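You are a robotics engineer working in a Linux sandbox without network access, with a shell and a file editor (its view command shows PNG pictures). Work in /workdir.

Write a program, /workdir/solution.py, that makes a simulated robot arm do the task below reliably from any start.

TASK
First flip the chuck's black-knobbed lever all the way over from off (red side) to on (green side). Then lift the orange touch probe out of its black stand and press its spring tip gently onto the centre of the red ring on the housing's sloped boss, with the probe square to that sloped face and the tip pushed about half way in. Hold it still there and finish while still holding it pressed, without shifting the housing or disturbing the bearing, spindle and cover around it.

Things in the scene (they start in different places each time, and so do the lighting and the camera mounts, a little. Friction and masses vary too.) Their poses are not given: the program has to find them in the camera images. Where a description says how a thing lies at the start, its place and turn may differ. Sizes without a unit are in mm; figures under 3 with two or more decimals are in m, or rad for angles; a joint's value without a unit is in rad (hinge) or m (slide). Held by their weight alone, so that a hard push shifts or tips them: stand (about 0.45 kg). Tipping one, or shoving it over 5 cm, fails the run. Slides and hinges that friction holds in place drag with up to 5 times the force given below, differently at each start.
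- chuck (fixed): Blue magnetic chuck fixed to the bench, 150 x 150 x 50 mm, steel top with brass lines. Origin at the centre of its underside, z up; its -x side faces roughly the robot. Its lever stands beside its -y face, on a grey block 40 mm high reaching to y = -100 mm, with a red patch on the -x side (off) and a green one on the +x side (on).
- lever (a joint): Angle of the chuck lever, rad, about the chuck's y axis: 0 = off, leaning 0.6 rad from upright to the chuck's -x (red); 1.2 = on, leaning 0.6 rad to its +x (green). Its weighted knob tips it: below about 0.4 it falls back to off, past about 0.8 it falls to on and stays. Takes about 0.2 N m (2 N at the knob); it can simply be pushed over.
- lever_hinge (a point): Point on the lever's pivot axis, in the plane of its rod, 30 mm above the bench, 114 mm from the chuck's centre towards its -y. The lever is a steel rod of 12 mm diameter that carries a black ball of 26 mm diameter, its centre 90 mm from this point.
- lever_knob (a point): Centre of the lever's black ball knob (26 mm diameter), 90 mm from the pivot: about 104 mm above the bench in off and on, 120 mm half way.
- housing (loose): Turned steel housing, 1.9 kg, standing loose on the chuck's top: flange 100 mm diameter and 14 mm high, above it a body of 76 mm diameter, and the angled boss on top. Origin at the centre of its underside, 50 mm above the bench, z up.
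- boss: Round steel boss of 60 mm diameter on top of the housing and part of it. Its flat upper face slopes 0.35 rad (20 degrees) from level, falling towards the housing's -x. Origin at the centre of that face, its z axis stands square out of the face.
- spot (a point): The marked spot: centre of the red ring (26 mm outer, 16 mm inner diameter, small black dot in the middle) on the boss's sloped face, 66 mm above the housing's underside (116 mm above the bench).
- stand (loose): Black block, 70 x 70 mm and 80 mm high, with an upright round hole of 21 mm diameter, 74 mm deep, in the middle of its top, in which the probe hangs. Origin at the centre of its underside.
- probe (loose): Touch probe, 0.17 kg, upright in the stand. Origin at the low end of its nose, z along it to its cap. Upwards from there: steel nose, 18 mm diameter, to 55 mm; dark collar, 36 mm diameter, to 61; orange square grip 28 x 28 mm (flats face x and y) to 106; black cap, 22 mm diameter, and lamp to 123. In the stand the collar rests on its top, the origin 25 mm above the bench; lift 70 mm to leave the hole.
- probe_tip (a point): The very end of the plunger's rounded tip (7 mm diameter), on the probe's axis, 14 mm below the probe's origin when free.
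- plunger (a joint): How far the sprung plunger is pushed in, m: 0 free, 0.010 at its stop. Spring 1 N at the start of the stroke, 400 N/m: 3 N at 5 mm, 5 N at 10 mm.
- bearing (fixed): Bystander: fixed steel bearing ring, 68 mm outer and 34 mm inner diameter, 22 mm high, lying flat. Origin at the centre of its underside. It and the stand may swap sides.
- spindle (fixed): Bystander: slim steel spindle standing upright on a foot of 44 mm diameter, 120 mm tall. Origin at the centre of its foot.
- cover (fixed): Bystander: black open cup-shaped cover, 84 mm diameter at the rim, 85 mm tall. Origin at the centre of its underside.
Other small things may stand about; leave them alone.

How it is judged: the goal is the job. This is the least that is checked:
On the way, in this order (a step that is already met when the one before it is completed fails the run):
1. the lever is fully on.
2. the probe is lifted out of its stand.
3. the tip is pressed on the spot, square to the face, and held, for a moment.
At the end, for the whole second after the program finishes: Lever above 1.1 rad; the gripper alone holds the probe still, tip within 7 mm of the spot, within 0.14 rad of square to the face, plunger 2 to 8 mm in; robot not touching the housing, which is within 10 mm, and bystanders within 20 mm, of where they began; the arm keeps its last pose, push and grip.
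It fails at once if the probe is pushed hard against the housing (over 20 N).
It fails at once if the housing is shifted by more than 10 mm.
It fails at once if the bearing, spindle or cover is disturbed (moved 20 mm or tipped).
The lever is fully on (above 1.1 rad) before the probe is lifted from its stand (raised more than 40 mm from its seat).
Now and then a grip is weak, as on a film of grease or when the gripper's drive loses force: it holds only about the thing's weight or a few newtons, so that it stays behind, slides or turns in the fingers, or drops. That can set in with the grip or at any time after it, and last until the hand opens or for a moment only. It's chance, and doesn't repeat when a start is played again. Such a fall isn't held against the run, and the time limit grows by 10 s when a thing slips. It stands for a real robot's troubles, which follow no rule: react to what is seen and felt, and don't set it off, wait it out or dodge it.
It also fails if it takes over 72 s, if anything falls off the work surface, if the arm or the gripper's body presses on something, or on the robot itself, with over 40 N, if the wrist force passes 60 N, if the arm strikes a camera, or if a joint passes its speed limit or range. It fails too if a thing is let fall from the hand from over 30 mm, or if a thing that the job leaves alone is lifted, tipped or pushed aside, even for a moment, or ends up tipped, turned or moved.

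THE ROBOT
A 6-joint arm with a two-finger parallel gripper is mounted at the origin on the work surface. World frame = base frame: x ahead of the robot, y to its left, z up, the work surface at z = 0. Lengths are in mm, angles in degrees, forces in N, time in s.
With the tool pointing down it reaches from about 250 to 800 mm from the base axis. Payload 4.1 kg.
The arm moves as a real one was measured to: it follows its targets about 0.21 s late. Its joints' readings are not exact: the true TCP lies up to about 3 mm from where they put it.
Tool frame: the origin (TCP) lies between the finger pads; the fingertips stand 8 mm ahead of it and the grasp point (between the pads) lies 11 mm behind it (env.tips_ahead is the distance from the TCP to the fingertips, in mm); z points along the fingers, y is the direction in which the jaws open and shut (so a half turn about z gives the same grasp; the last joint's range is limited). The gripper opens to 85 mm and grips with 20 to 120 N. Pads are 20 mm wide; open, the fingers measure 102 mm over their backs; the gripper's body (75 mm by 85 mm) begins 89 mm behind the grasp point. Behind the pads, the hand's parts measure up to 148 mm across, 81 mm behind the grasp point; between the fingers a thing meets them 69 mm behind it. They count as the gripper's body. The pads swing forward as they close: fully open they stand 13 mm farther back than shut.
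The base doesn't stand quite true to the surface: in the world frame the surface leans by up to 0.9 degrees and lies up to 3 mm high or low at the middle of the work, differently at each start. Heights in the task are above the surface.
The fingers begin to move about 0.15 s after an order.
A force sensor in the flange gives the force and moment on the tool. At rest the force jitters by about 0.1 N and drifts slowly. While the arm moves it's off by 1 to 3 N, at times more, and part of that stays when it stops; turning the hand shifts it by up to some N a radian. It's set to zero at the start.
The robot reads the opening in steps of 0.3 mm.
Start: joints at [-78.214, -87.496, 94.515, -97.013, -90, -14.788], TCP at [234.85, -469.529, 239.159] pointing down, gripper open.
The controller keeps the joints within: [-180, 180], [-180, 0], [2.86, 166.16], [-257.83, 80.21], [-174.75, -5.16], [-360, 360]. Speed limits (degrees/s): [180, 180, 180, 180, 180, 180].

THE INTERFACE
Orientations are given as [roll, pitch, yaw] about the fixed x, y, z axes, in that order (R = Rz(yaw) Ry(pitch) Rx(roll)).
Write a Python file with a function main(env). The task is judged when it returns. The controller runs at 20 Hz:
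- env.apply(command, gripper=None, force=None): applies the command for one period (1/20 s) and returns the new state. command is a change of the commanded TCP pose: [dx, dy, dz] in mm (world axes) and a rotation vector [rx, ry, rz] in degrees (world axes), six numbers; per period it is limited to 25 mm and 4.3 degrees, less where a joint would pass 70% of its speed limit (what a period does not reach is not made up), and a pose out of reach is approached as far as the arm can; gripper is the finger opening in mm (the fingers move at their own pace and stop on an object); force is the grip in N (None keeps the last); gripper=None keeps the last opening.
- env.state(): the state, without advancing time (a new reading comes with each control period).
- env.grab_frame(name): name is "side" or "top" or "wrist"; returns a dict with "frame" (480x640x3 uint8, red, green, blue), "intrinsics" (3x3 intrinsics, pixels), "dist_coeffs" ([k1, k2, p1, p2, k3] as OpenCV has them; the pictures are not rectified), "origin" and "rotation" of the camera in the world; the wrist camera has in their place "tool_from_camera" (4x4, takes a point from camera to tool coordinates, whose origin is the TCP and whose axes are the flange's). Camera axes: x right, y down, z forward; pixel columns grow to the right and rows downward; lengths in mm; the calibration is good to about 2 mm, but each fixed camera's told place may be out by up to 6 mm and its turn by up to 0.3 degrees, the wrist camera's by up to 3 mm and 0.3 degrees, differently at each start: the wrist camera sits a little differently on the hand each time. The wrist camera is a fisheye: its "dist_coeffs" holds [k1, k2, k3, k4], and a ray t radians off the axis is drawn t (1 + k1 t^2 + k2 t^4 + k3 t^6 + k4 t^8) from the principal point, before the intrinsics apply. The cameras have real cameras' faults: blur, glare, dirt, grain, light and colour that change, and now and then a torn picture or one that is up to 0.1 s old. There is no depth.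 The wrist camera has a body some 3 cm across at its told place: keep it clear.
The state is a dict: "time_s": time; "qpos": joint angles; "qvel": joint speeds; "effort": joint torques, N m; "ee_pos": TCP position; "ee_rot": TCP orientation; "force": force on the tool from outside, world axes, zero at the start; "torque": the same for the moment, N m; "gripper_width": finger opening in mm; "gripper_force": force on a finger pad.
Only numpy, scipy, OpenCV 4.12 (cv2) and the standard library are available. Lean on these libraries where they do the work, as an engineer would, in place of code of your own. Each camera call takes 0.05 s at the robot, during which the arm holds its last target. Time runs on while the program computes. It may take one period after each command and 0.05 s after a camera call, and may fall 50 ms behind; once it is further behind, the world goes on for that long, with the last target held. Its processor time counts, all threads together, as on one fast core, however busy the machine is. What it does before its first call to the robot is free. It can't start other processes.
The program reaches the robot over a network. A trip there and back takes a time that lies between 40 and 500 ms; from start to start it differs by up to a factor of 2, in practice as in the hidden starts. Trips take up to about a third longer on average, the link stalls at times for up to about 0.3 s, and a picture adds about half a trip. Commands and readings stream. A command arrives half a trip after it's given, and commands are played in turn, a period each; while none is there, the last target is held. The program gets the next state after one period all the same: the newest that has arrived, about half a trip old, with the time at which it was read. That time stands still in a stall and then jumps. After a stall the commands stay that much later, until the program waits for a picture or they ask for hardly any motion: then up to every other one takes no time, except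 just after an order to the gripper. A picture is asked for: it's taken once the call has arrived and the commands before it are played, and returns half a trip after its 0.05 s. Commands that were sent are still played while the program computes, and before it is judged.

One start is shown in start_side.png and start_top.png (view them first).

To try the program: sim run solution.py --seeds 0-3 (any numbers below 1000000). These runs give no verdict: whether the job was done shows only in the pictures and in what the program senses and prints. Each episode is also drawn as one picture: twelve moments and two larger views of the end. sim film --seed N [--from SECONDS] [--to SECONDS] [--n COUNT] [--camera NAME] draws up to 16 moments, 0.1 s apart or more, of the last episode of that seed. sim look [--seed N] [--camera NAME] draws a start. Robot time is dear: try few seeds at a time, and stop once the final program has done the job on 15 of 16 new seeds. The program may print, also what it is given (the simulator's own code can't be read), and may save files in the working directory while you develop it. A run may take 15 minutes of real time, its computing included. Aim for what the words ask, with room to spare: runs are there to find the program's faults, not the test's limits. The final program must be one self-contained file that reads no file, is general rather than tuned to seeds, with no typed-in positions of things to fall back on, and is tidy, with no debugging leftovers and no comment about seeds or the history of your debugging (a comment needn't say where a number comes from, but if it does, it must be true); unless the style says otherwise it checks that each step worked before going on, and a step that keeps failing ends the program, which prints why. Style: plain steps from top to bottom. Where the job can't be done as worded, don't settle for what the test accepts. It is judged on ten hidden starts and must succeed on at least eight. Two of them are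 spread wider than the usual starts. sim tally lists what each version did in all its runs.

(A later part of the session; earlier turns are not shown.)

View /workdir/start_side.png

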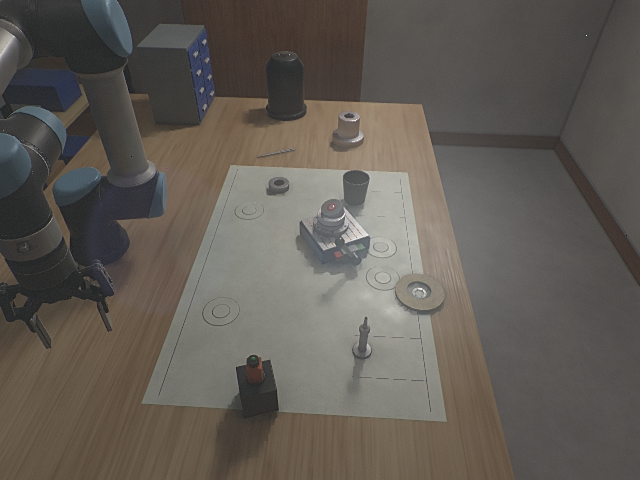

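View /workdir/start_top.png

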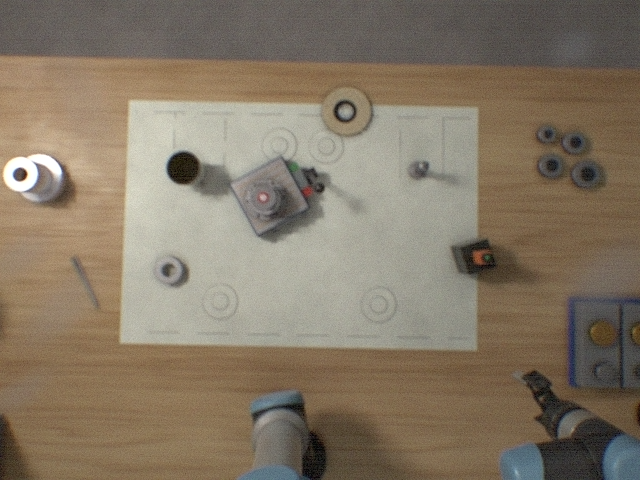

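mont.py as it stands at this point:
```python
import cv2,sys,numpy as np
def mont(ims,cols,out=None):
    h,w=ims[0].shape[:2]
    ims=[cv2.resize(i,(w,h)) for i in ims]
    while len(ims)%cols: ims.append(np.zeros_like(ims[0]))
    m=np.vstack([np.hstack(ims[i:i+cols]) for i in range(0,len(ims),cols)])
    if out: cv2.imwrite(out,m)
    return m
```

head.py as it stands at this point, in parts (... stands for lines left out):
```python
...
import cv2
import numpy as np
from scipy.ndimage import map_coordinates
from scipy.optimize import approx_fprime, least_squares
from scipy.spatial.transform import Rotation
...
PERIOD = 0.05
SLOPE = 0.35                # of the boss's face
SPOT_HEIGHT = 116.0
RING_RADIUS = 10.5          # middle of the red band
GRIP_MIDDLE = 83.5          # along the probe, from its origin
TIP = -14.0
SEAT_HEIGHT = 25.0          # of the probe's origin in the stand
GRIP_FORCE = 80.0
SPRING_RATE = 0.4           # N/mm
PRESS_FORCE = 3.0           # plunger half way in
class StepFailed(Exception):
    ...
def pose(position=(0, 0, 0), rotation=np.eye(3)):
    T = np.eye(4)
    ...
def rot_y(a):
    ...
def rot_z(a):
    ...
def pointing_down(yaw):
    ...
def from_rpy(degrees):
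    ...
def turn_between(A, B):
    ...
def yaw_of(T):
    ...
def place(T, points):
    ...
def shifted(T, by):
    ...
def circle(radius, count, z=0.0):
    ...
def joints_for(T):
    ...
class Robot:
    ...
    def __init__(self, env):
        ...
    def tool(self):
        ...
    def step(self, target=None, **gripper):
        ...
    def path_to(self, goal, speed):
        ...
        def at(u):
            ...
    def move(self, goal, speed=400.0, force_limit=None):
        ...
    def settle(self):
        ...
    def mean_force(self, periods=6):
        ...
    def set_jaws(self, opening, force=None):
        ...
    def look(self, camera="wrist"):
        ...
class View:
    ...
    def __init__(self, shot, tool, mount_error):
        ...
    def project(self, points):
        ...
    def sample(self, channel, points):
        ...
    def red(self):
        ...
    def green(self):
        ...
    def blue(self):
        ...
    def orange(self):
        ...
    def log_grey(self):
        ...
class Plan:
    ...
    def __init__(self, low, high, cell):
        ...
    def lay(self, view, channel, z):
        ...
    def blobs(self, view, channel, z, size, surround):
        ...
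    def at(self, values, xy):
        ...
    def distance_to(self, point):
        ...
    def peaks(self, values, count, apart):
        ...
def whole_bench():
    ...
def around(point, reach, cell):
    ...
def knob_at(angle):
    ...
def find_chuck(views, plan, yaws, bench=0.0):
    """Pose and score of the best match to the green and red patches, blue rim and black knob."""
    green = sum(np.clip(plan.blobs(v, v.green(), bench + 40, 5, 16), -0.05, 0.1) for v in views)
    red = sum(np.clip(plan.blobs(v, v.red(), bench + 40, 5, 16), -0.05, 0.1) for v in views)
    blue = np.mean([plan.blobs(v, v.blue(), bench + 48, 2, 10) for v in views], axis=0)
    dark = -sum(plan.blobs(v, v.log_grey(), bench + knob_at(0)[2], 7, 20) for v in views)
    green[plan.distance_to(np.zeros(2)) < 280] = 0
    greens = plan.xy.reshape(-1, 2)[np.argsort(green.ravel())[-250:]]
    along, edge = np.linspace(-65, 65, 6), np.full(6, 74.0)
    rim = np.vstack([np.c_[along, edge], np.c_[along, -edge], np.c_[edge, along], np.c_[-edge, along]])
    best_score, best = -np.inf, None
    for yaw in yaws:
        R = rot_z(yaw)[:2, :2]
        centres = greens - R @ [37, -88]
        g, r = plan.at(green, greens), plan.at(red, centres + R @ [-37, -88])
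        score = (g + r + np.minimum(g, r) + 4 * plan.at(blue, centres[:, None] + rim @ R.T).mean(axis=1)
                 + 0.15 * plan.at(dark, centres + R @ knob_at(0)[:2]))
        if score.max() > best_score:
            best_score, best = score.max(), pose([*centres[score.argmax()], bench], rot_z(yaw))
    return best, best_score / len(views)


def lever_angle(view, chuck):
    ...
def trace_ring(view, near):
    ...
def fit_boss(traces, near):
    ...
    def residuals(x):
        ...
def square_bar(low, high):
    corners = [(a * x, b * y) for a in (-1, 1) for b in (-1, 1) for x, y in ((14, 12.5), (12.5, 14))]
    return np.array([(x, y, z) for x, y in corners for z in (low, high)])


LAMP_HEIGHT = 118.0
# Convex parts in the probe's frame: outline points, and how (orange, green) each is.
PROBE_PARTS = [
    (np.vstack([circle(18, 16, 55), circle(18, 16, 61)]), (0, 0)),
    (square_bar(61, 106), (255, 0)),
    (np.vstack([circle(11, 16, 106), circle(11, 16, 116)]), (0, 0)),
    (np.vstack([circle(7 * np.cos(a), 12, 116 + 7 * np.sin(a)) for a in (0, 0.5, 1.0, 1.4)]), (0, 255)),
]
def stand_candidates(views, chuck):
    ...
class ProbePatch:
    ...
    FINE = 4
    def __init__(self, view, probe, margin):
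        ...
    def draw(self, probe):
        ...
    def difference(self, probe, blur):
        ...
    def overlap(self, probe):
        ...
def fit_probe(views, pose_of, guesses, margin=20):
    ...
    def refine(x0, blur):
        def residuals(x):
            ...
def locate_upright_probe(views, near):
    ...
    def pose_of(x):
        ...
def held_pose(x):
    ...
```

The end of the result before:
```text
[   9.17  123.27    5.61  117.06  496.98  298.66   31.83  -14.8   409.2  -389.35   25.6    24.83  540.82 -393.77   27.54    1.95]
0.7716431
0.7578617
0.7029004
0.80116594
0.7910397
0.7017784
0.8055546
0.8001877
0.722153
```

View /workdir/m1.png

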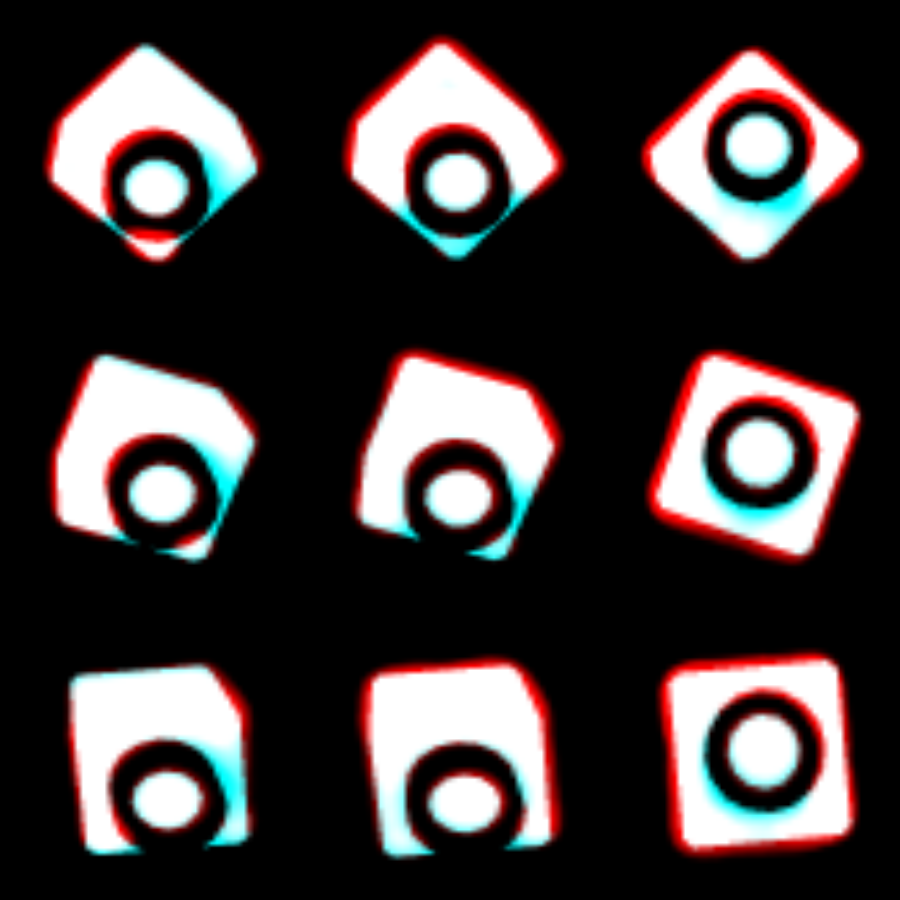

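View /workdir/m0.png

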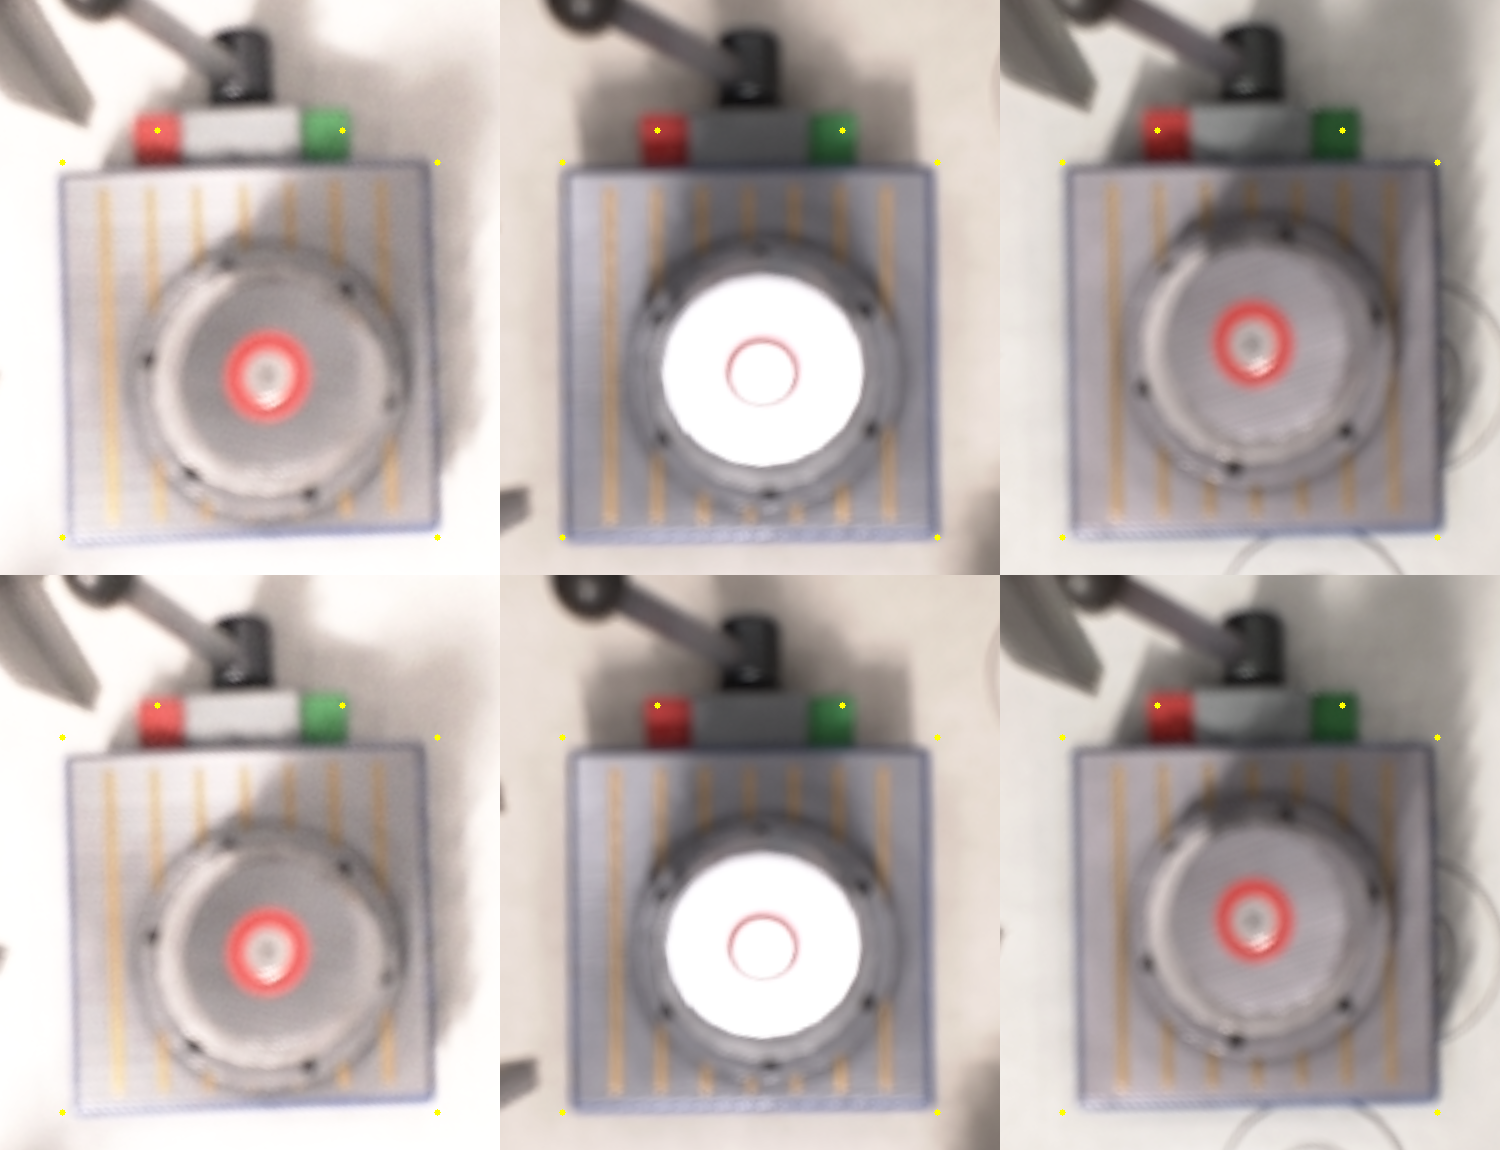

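```bash
cd /workdir; python3 - <<'E'
s=open('head.py').read()
s=s.replace("[37, -88]","[34, -87]").replace("[-37, -88]","[-34, -87]").replace("bench + 48","bench + 43").replace("bench + 40, 5, 16","bench + 40, 6, 18")
s=s.replace("((14, 12.5), (12.5, 14))","((14.5, 13), (13, 14.5))")
s=s.replace("circle(11, 16, 106), circle(11, 16, 116)","circle(10, 16, 106), circle(10, 16, 120)").replace("circle(7 * np.cos(a), 12, 116 + 7 * np.sin(a))","circle(5.6 * np.cos(a), 12, 117 + 5.6 * np.sin(a))")
open('head.py','w').write(s)
E
cat > steps.py <<'E'


# ---------------------------------------------------------------- the steps

def facing(target, rotation, offset):
    """The tool pose with this rotation from which the target lies at the offset, in tool axes."""
    return pose(target - rotation @ offset, rotation)


def survey(robot):
    """Find the chuck and the stand roughly, with the fixed cameras."""
    for _ in range(3):
        views = [robot.look("top"), robot.look("side")]
        chuck, score = find_chuck(views, whole_bench(), np.radians(np.arange(-90, 91, 2)))
        if score > 0.08:
            return chuck, stand_candidates(views, chuck)
    raise StepFailed("the chuck is not to be seen")


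def measure_boss(robot, chuck):
    """Look at the ring from several sides; returns the sloped face's pose and a better chuck pose."""
    near = place(chuck, [0, 0, SPOT_HEIGHT])
    views, traces = [], []
    for yaw, lean in ((-90, 20), (0, 0), (90, 20), (170, 15), (45, 10), (-45, 10)):
        rotation = pointing_down(np.radians(yaw)) @ rot_y(-np.radians(lean))
        robot.move(facing(near, rotation, [30, 0, 60]))
        views.append(robot.look())
        rays, contrast = trace_ring(views[-1], near)
        if len(rays) >= 24 and contrast > 0.08:
            traces.append((views[-1], rays, contrast))
        if len(traces) < 3:
            continue
        face, mount_error, misfit = fit_boss(traces, near)
        print("boss", face[:3, 3], np.degrees(yaw_of(face)), mount_error, misfit, [t[2] for t in traces])
        if misfit < 0.35 and abs(face[2, 3] - SPOT_HEIGHT) < 12:
            break
    else:
        raise StepFailed("the red ring could not be measured")
    robot.mount_error = mount_error
    for view in views:
        view.camera[:3, 3] += view.tool[:3, :3] @ mount_error
    chuck, score = find_chuck(views[:2], around(chuck[:3, 3], 170, 1.5),
                              yaw_of(chuck) + np.radians(np.arange(-8, 8, 0.5)), face[2, 3] - SPOT_HEIGHT)
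    print("chuck", chuck[:3, 3], np.degrees(yaw_of(chuck)), score)
    return face, chuck


def flip_lever(robot, chuck):
    """Push the knob over with the side of the shut fingers, then read the lever's angle."""
    def at(x, fingertip_height):
        return chuck @ pose([x, knob_at(0)[1], fingertip_height + robot.env.tips_ahead], pointing_down(0))

    for attempt in range(3):
        robot.step(gripper=0, force=40)
        robot.move(at(-86, 175))
        if not robot.move(at(-86, 98), 200, force_limit=20):
            raise StepFailed("something is in the way beside the lever")
        robot.move(at(knob_at(1.15)[0] - 23 + 4 * attempt, 98), 90, force_limit=25)
        robot.settle()
        robot.move(at(10, 110), 200)
        robot.move(at(-15, 175))
        angle, contrast = lever_angle(robot.look(), chuck)
        print("lever", angle, contrast, robot.state["time_s"])
        if angle > 1.12 and contrast > 0.15:
            return
    raise StepFailed("the lever does not stay on")


def nearest_flat(probe, yaw):
    return yaw + (yaw_of(probe) - yaw + np.pi / 4) % (np.pi / 2) - np.pi / 4


def measure_probe(robot, candidates):
    """Find the probe in its stand from two wrist pictures."""
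    robot.step(gripper=60)
    robot.move(shifted(robot.target, [0, 0, 215 - robot.target[2, 3]]))
    for near in candidates:
        top = near + [0, 0, LAMP_HEIGHT]
        yaw = np.arctan2(near[1], near[0]) / 2
        robot.move(facing(top, pointing_down(yaw), [130, 0, 60]))
        views = [robot.look()]
        probe, overlap = locate_upright_probe(views, near)
        print("probe1", probe[:3, 3], np.degrees(yaw_of(probe)), overlap)
        if overlap < 0.4:
            continue
        top[:2] = probe[:2, 3]
        robot.move(facing(top, pointing_down(nearest_flat(probe, yaw)), [0, 0, 35]))
        views.append(robot.look())
        probe, overlap = locate_upright_probe(views, np.r_[top[:2], near[2]])
        print("probe2", probe[:3, 3], np.degrees(yaw_of(probe)), overlap)
        if overlap > 0.5:
            return probe
    raise StepFailed("the probe is not to be seen in its stand")


def see_held(robot, x0):
    view = robot.look()
    x, overlap = fit_probe([view], lambda x: view.tool @ held_pose(x), [x0])
    print("held", x, overlap, robot.state["gripper_width"], robot.state["gripper_force"], robot.state["time_s"])
    return x


def main(env):
    np.set_printoptions(precision=2, suppress=True)
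    robot = Robot(env)
    robot.step(gripper=60)
    chuck, candidates = survey(robot)
    face, chuck = measure_boss(robot, chuck)
    flip_lever(robot, chuck)
    probe = measure_probe(robot, candidates)
    x = np.array([0, -9.0, 0])
    grasp = facing(place(probe, [0, 0, GRIP_MIDDLE]), pointing_down(nearest_flat(probe, yaw_of(robot.target))), [0, 0, -9])
    robot.move(shifted(grasp, [0, 0, 40]), 150)
    robot.move(grasp, 120, force_limit=15)
    see_held(robot, x)
    print(robot.set_jaws(0, GRIP_FORCE))
    see_held(robot, x)
    robot.move(shifted(grasp, [0, 0, 80]), 120)
    robot.move(shifted(grasp, [0, 0, 150]), 300)
    see_held(robot, x)
    tip = place(held_pose(x), [0, 0, TIP])
    R = min((face[:3, :3] @ pointing_down(a) for a in (np.pi / 2, -np.pi / 2)), key=lambda R: np.linalg.norm(turn_between(robot.target, R)))
    touch = facing(face[:3, 3], R, tip)
    n = face[:3, 2]
    robot.move(shifted(touch, 45 * n), 300)
    robot.move(shifted(touch, 8 * n), 100)
    see_held(robot, x)
    robot.look("side")
    f0 = robot.mean_force()
    d = 8
    while d > -10:
        d -= 0.25
        robot.step(shifted(touch, d * n))
        if (robot.state["force"] - f0) @ n > 2.2 and d < 0:
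            break
    robot.settle()
    f = (robot.mean_force(10) - f0) @ n
    print("press", d, f)
    d -= (3 - f) / 0.4
    robot.move(shifted(touch, d * n), 5)
    robot.settle()
    print("press", d, (robot.mean_force(10) - f0) @ n)
    see_held(robot, x)
    robot.look("side")
    robot.look("top")
E
cat > harness.py <<'E'

import pickle as _pk, os as _os, time as _t, traceback as _tb
class _Env:
    def __init__(s,e): s.e=e; s.tips_ahead=e.tips_ahead; s.frames=[]; s.states=[]
    def apply(s,c,**k):
        st=s.e.apply(c,**k); s.states.append((np.array(c),k,st)); return st
    def state(s): return s.e.state()
    def grab_frame(s,n):
        f=s.e.grab_frame(n); s.frames.append(('',n,f,s.e.state())); return f
_main=main
def main(env):
    np.set_printoptions(precision=2,suppress=True,linewidth=170)
    e=_Env(env)
    try: _main(e)
    except Exception: print(_tb.format_exc())
    name='data/r_%d.pkl'%(int(_t.time()*1000)%10**8 if 0 else int(e.frames[0][2]['origin'][0]*1e4))
    print(name); _pk.dump((e.frames,e.states),open(name,'wb'))
E
cat head.py steps.py harness.py > dev.py; sim run dev.py --seeds 1-4
```

```text
seed 1: ran (31.42 s, 0.34 s of it while the program computed)
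  peaks (forces smoothed over 0.04 s; joint_speed as a share of its limit): {'wrist_N': 8.62, 'joint_speed': 0.4}
  printed:
    boss [686.11  92.21 113.77] 1.5609878008144344 [0.68 1.95 0.18] 0.13722663666068827 [np.float32(0.4037375), np.float32(0.4321796), np.float32(0.4383421)]
    chuck [689.38  90.01  -2.23] 6.5 0.4827201
    lever 1.1999999999999993 0.9439411 13.3083
    probe1 [ 497.12 -459.94   40.45] 10.059338292627855 0.73304003
    probe2 [ 499.52 -462.07   28.78] 10.84640355644389 0.7021962
    held [ 2.75 -8.99  4.54] 0.7029571 60.028000000000006 0.0 19.1167
    24.779000000000003
    held [ 0.67 -0.99  6.79] 0.6814603 24.779000000000003 79.95443263440393 19.975
    held [-2.31  0.84  3.61] 0.73404974 24.779000000000003 79.29116288898513 22.1167
    held [-7.23 12.14  2.99] 0.47060314 24.779000000000003 79.28295139688998 25.5167
    press -1.0 2.3982737493273434
    press -2.5043156266816418 2.7893168775441994
    held [-7.06 11.78  3.1 ] 0.48094347 24.779000000000003 79.66110775480047 29.7333
    data/r_5152279.pkl
seed 2: ran (34.63 s, 0.26 s of it while the program computed)
  peaks (forces smoothed over 0.04 s; joint_speed as a share of its limit): {'wrist_N': 10.9, 'joint_speed': 0.41}
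  printed:
    boss [658.88   8.65 115.34] -20.761673534842302 [ 1.29 -0.75  0.13] 0.06092908122620526 [np.float32(0.23133013), np.float32(0.36928138), np.float32(0.35392076)]
    chuck [657.51  -1.48  -0.66] 3.0000000000000004 0.39018327
    lever 1.1899999999999993 0.5627784 14.4667
    probe1 [474.24 345.56   1.77] 65.90982249153346 0.6915066
    probe2 [468.27 344.23  28.76] 62.76356956660572 0.69571894
    held [-0.59 -6.9  -0.66] 0.7226397 60.028000000000006 0.0 21.1833
    25.128
    held [-2.86  0.22 -0.29] 0.65253955 25.128 78.7403995191562 22.325
    held [-2.23 -0.99  0.89] 0.70095 24.779000000000003 78.46982881463191 24.6833
    held [-2.58 -0.32  0.49] 0.6365653 24.779000000000003 78.59911188133992 27.7
    press -4.0 2.753523204846838
    press -4.616191987882905 2.8395133100904983
    held [-1.71 -2.47  0.88] 0.6931327 25.128 78.83892216639651 32.6917
    data/r_5075745.pkl
seed 3: ran (30.83 s, 0.34 s of it while the program computed)
  peaks (forces smoothed over 0.04 s; joint_speed as a share of its limit): {'wrist_N': 7.38, 'joint_speed': 0.4}
  printed:
    boss [595.76 -56.52 111.97] -7.57977954524652 [-0.21  0.01 -0.02] 0.07280729431314313 [np.float32(0.3608904), np.float32(0.4121448), np.float32(0.43568662)]
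    chuck [607.78 -58.81  -4.03] 13.5 0.44448936
    lever 1.1499999999999992 0.86268336 13.075
    probe1 [520.22 288.06  27.4 ] -15.604733601197484 0.786949
    probe2 [520.85 287.7   26.23] -13.979358282814934 0.7481989
    held [  2.74 -11.84   0.97] 0.726458 60.028000000000006 0.0 19.1917
    24.779000000000003
    held [ 1.1  -6.66  1.62] 0.73238546 24.779000000000003 80.09631721302867 20.15
    held [-0.69 -2.17  1.46] 0.7128763 24.779000000000003 79.36684660613537 22.3833
    held [ 0.58 -3.15  3.41] 0.64667094 24.779000000000003 79.32548523880541 25.0583
    press -0.25 2.8059472600097526
    press -0.7351318499756185 2.8949046068721382
    held [ 0.91 -3.54  3.71] 0.66165155 24.779000000000003 79.71565316431224 29.075
    data/r_5050508.pkl
seed 4: ran (33.62 s, 0.26 s of it while the program computed)
  peaks (forces smoothed over 0.04 s; joint_speed as a share of its limit): {'wrist_N': 10.67, 'joint_speed': 0.41}
  printed:
    boss [716.4  -40.93 115.88] -41.954084403957935 [-1.2   0.13 -0.15] 0.10419936758611638 [np.float32(0.26965404), np.float32(0.4243738), np.float32(0.43673432)]
    chuck [714.15 -42.5   -0.12] -22.0 0.38378757
    lever 1.1799999999999993 0.61926365 14.1833
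    probe1 [ 540.61 -392.89   28.96] 6.425337229394905 0.8217294
    probe2 [ 540.9  -393.68   27.24] 4.099816527198244 0.78894925
    held [-1.18 -7.3  -0.3 ] 0.7383989 60.028000000000006 0.0 19.85
    25.128
    held [-1.61 -5.43  0.08] 0.70959836 25.128 79.02480850047141 20.8583
    held [-1.65 -5.69  0.02] 0.71975017 25.128 78.40461560481344 23.1
    held [-0.87 -3.83  1.7 ] 0.6439223 25.128 78.42528978202608 26.1333
    press -8.0 3.2543000715389
    press -7.36424982115275 2.740349817980903
    held [ 3.28  1.97 11.29] 0.6680725 25.128 79.01860115787713 31.825
    data/r_5117578.pkl
seed 1 drawn, picture: /workdir/pics/film_8_1.png
seed 2 drawn, picture: /workdir/pics/film_8_2.png
seed 3 drawn, picture: /workdir/pics/film_8_3.png
seed 4 drawn, picture: /workdir/pics/film_8_4.png
4 run
```

View /workdir/pics/film_8_1.png

```bash
cd /workdir; cat > h.py <<'E'
import pickle,sys; from mont import *
A=[]
for n in sys.argv[1:]:
    fr,st=pickle.load(open(f'data/r_{n}.pkl','rb'))
    w=[l for l in fr if l[1]=='wrist'][-5:]
    A+=[cv2.resize(l[2]['frame'][200:380,240:420,::-1],(400,400),interpolation=cv2.INTER_CUBIC) for l in w]
mont(A,5,'m0.png')
E
python3 h.py 5152279 5075745 5050508 5117578
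cat > f.py <<'E'
import pickle,sys; from head import *
np.set_printoptions(precision=2,suppress=True,linewidth=170)
for n in sys.argv[1:]:
    fr,st=pickle.load(open(f'data/r_{n}.pkl','rb')); t0=[l for l in fr if l[1]=='side'][1][3]
    R=from_rpy(t0['ee_rot']); print(n)
    S=[s for c,k,s in st if s['time_s']>t0['time_s']]
    for i in range(0,len(S),3):
        s=S[i]; print(round(s['time_s'],2),round((s['ee_pos']-t0['ee_pos'])@R[:,2],2),(np.mean([x['force'] for x in S[i:i+3]],0)-t0['force'])@R,(s['torque']-t0['torque'])@R*10)
E
python3 f.py 5152279 5075745 5050508 5117578
```

View /workdir/m0.png

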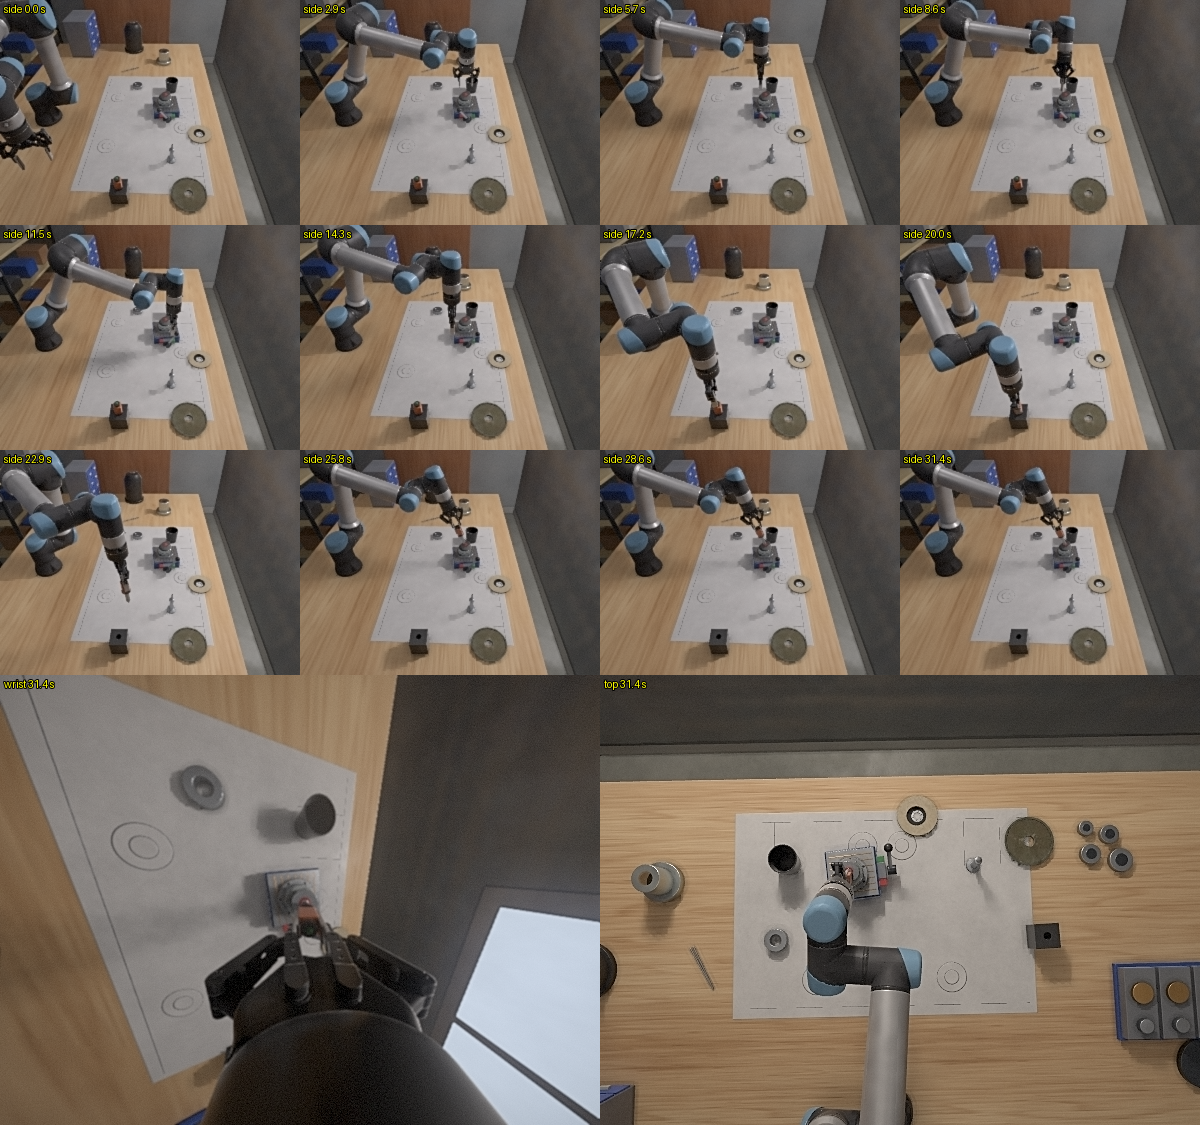

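```text
5152279
25.73 -0.0 [-0.07  0.01 -0.1 ] [ 0.06 -0.16  0.11]
25.88 0.0 [ 0.02 -0.06 -0.13] [ 0.02 -0.04  0.1 ]
26.03 0.0 [-0.06 -0.03 -0.18] [ 0.09 -0.04  0.02]
26.18 0.03 [-0.16  0.07  0.08] [ 0.1  -0.08  0.02]
26.33 0.38 [-0.26  0.05  0.07] [ 0.14 -0.18  0.07]
26.48 1.02 [-0.54 -0.21  0.3 ] [ 0.13 -0.17  0.23]
26.64 1.75 [-0.65 -0.2  -0.42] [-0.01 -0.13  0.23]
26.77 2.41 [-0.97 -0.24 -0.55] [ 0.23 -0.03  0.15]
26.8 2.53 [-0.6  -0.33 -0.22] [ 0.16 -0.21  0.04]
27.09 3.81 [-0.75 -0.27  0.07] [ 0.08 -0.18  0.15]
27.23 4.31 [-0.79 -0.59 -0.8 ] [ 0.74 -0.29  0.04]
27.38 4.92 [-0.32 -0.81 -1.15] [ 1.5  -0.05  0.09]
27.54 5.68 [-0.44 -0.9  -1.66] [1.9  0.05 0.1 ]
27.69 6.41 [-0.36 -0.75 -2.4 ] [ 2.2  -0.13  0.21]
27.83 7.1 [-0.1  -0.72 -2.39] [ 2.58 -0.18  0.16]
27.98 7.83 [-0.21 -0.64 -2.53] [ 2.96 -0.2   0.02]
28.14 8.5 [-0.4  -0.55 -2.57] [ 3.17 -0.43 -0.05]
28.28 8.72 [-0.5  -0.44 -2.48] [ 3.32 -0.53  0.06]
28.43 8.79 [-0.8  -0.66 -2.63] [ 3.4  -0.28  0.17]
28.58 8.82 [-0.67 -0.59 -2.48] [ 3.51 -0.42  0.26]
28.73 8.92 [-0.57 -0.69 -2.57] [ 3.61 -0.6   0.17]
28.88 9.34 [-0.38 -0.77 -2.68] [ 3.81 -0.53  0.06]
29.04 9.89 [-0.04 -0.59 -2.82] [ 3.75 -0.61  0.25]
29.18 10.16 [ 0.07 -0.76 -2.93] [ 4.13 -0.34  0.14]
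29.33 10.25 [-0.03 -0.86 -2.96] [ 4.06 -0.48  0.31]
29.49 10.28 [-0.02 -0.8  -3.01] [ 4.09 -0.4   0.2 ]
5075745
28.02 0.0 [0.08 0.08 0.24] [ 0.09 -0.04 -0.17]
28.18 0.0 [0.16 0.07 0.25] [ 0.15 -0.1   0.07]
28.32 -0.0 [0.12 0.13 0.23] [ 0.09 -0.28 -0.28]
28.47 0.0 [ 0.18 -0.03  0.26] [ 0.09 -0.14 -0.14]
28.62 0.11 [ 0.03 -0.39  0.3 ] [0.18 0.05 0.04]
28.74 0.47 [-0.27 -0.83  0.11] [ 0.13  0.06 -0.  ]
28.92 1.26 [-0.25 -0.25  0.15] [ 0.   -0.13  0.21]
29.07 1.98 [ 0.07 -0.38  0.49] [ 0.37 -0.19 -0.01]
29.22 2.73 [ 0.42 -0.15  0.48] [ 0.42 -0.26  0.01]
29.36 3.44 [ 0.06 -0.01  0.12] [ 0.29 -0.01  0.23]
29.52 4.27 [0.1  0.2  0.02] [ 0.25 -0.12  0.01]
29.62 4.77 [0.08 0.08 0.2 ] [ 0.25 -0.17 -0.16]
29.82 5.77 [0.35 0.47 0.43] [ 0.23 -0.21 -0.01]
29.98 6.5 [ 0.49  0.59 -1.1 ] [-0.53 -0.1   0.01]
30.1 7.07 [-0.15  0.64 -1.05] [-1.    0.22 -0.24]
30.26 7.83 [ 0.    0.44 -1.47] [-1.47  0.05 -0.08]
30.41 8.56 [-0.03  0.7  -1.8 ] [-1.72  0.15  0.04]
30.55 9.25 [ 0.02  0.89 -1.77] [-1.98  0.13  0.08]
30.63 9.66 [ 0.36  1.16 -2.04] [-2.19  0.29  0.  ]
30.63 9.66 [ 0.33  0.82 -2.25] [-2.19  0.29  0.  ]
31.01 11.15 [ 0.31  0.66 -2.49] [-2.81  0.13 -0.07]
31.16 11.44 [ 0.19  0.79 -2.42] [-3.22  0.08  0.05]
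31.31 11.69 [-0.02  0.75 -2.6 ] [-3.2   0.04  0.16]
31.48 11.77 [-0.09  0.79 -2.4 ] [-3.    0.24  0.08]
31.6 11.78 [-0.14  0.77 -2.55] [-3.17  0.12  0.03]
31.73 11.8 [-0.15  0.97 -2.53] [-3.33  0.23  0.08]
31.93 12.02 [-0.28  1.27 -2.75] [-3.46  0.34  0.13]
32.05 12.24 [-0.17  1.23 -2.56] [-3.29  0.34  0.18]
32.22 12.35 [-0.26  1.22 -2.54] [-3.43  0.12 -0.02]
32.38 12.39 [-0.36  1.3  -2.58] [-3.14  0.21  0.24]
5050508
25.29 0.0 [ 0.12  0.12 -0.03] [-0.19  0.09  0.04]
25.46 0.01 [ 0.19  0.17 -0.06] [-0.06  0.09 -0.14]
25.6 0.01 [ 0.23  0.25 -0.03] [-0.26 -0.01 -0.05]
25.73 0.01 [ 0.28  0.03 -0.15] [-0.24  0.16 -0.17]
25.91 0.32 [ 0.25 -0.03  0.14] [-0.12  0.31 -0.02]
26.04 0.87 [ 0.06 -0.    0.25] [-0.13 -0.06  0.09]
26.19 1.58 [0.13 0.12 0.03] [ 0.11  0.08 -0.2 ]
26.36 2.41 [ 0.17 -0.17 -0.23] [-0.16 -0.04 -0.12]
26.5 3.07 [ 0.14  0.2  -1.41] [-1.18 -0.06  0.  ]
26.65 3.78 [ 0.43  0.28 -1.54] [-1.59  0.07 -0.24]
26.8 4.52 [ 0.78  0.11 -1.87] [-1.93 -0.01 -0.27]
26.96 5.3 [ 0.69  0.01 -2.09] [-2.24  0.36 -0.28]
27.1 5.99 [ 0.9   0.43 -2.37] [-2.72  0.3  -0.13]
27.25 6.73 [ 0.92  0.95 -2.51] [-2.98  0.3   0.03]
27.41 7.5 [ 0.84  1.29 -2.83] [-3.56  0.39  0.01]
27.54 7.9 [ 0.94  1.4  -2.74] [-3.7   0.54 -0.04]
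27.68 8.04 [ 1.12  1.38 -2.89] [-3.86  0.51 -0.01]
27.86 8.08 [ 1.28  1.28 -2.89] [-3.87  0.56  0.02]
28.0 8.09 [ 1.22  1.33 -2.79] [-3.93  0.23  0.08]
28.15 8.1 [ 1.38  1.25 -2.9 ] [-3.82  0.51 -0.1 ]
28.3 8.18 [ 1.25  1.21 -2.98] [-4.03  0.42 -0.16]
28.45 8.39 [ 0.93  1.01 -2.82] [-4.03  0.39 -0.1 ]
28.61 8.52 [ 0.88  1.06 -2.87] [-3.87  0.39 -0.1 ]
28.76 8.56 [ 0.87  1.02 -3.12] [-4.01  0.32 -0.14]
5117578
26.4 -0.0 [-0.14  0.01 -0.01] [-0.06  0.36 -0.04]
26.56 0.01 [-0.16 -0.02  0.01] [-0.14  0.12 -0.04]
26.71 -0.0 [-0.01 -0.04  0.01] [-0.26  0.27 -0.02]
26.86 0.01 [-0.11 -0.06 -0.09] [-0.2   0.21  0.25]
27.0 0.26 [-0.12 -0.15 -0.2 ] [0.11 0.01 0.04]
27.13 0.79 [-0.04 -0.03 -0.31] [-0.06  0.08  0.01]
27.3 1.57 [-0.06  0.13 -0.5 ] [-0.3  -0.01 -0.14]
27.46 2.35 [-0.46  0.1  -0.13] [-0.25 -0.2   0.16]
27.61 3.05 [-0.78 -0.06 -0.23] [-0.05 -0.11  0.04]
27.75 3.73 [-0.74  0.12  0.13] [-0.32 -0.27 -0.14]
27.9 4.48 [-1.01 -0.02  0.01] [-0.16  0.01  0.06]
28.05 5.23 [-1.04 -0.37  0.6 ] [-0.29 -0.1   0.19]
28.2 5.98 [-1.14  0.05  0.9 ] [-0.07 -0.07  0.23]
28.32 6.56 [-1.1   0.42  0.52] [-0.13 -0.06 -0.01]
28.51 7.52 [-1.21  0.39  0.38] [-0.36 -0.36  0.03]
28.66 8.17 [-1.29  0.01 -1.06] [ 0.83 -0.57  0.14]
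28.8 8.8 [-1.1  -0.42 -1.01] [ 0.9  -0.54  0.11]
28.95 9.51 [-1.02 -0.88 -1.77] [ 1.32 -0.63  0.08]
29.1 10.24 [-0.39 -1.02 -1.89] [ 1.83 -0.63  0.04]
29.23 10.88 [-0.98 -1.08 -1.49] [ 2.06 -0.81  0.08]
29.39 11.64 [-1.01 -1.03 -1.89] [ 2.26 -1.22  0.12]
29.56 12.45 [-1.61 -1.13 -2.  ] [ 2.69 -1.29  0.23]
29.69 13.09 [-1.6  -1.09 -2.05] [ 2.64 -1.59  0.18]
29.85 13.86 [-1.46 -0.83 -2.68] [ 2.68 -1.56  0.16]
30.0 14.59 [-1.35 -0.95 -3.07] [ 3.02 -1.92  0.27]
30.16 15.28 [-1.04 -1.15 -3.41] [ 3.32 -1.98  0.3 ]
30.3 15.55 [-0.81 -1.36 -3.18] [ 3.45 -2.01  0.13]
30.46 15.62 [-0.8  -1.47 -3.18] [ 3.54 -1.76  0.26]
30.61 15.64 [-0.73 -1.57 -3.14] [ 3.57 -1.69  0.1 ]
30.73 15.65 [-0.58 -1.54 -3.16] [ 3.52 -1.66  0.22]
30.91 15.62 [-0.7  -1.74 -3.06] [ 3.74 -1.84  0.16]
31.06 15.43 [-0.74 -1.72 -2.8 ] [ 3.85 -1.65  0.08]
31.21 15.18 [-0.9  -1.54 -2.67] [ 4.06 -1.27  0.06]
31.33 15.08 [-0.91 -1.52 -2.73] [ 4.02 -1.29  0.26]
31.51 15.05 [-1.09 -1.52 -2.64] [ 3.93 -1.1   0.16]
```

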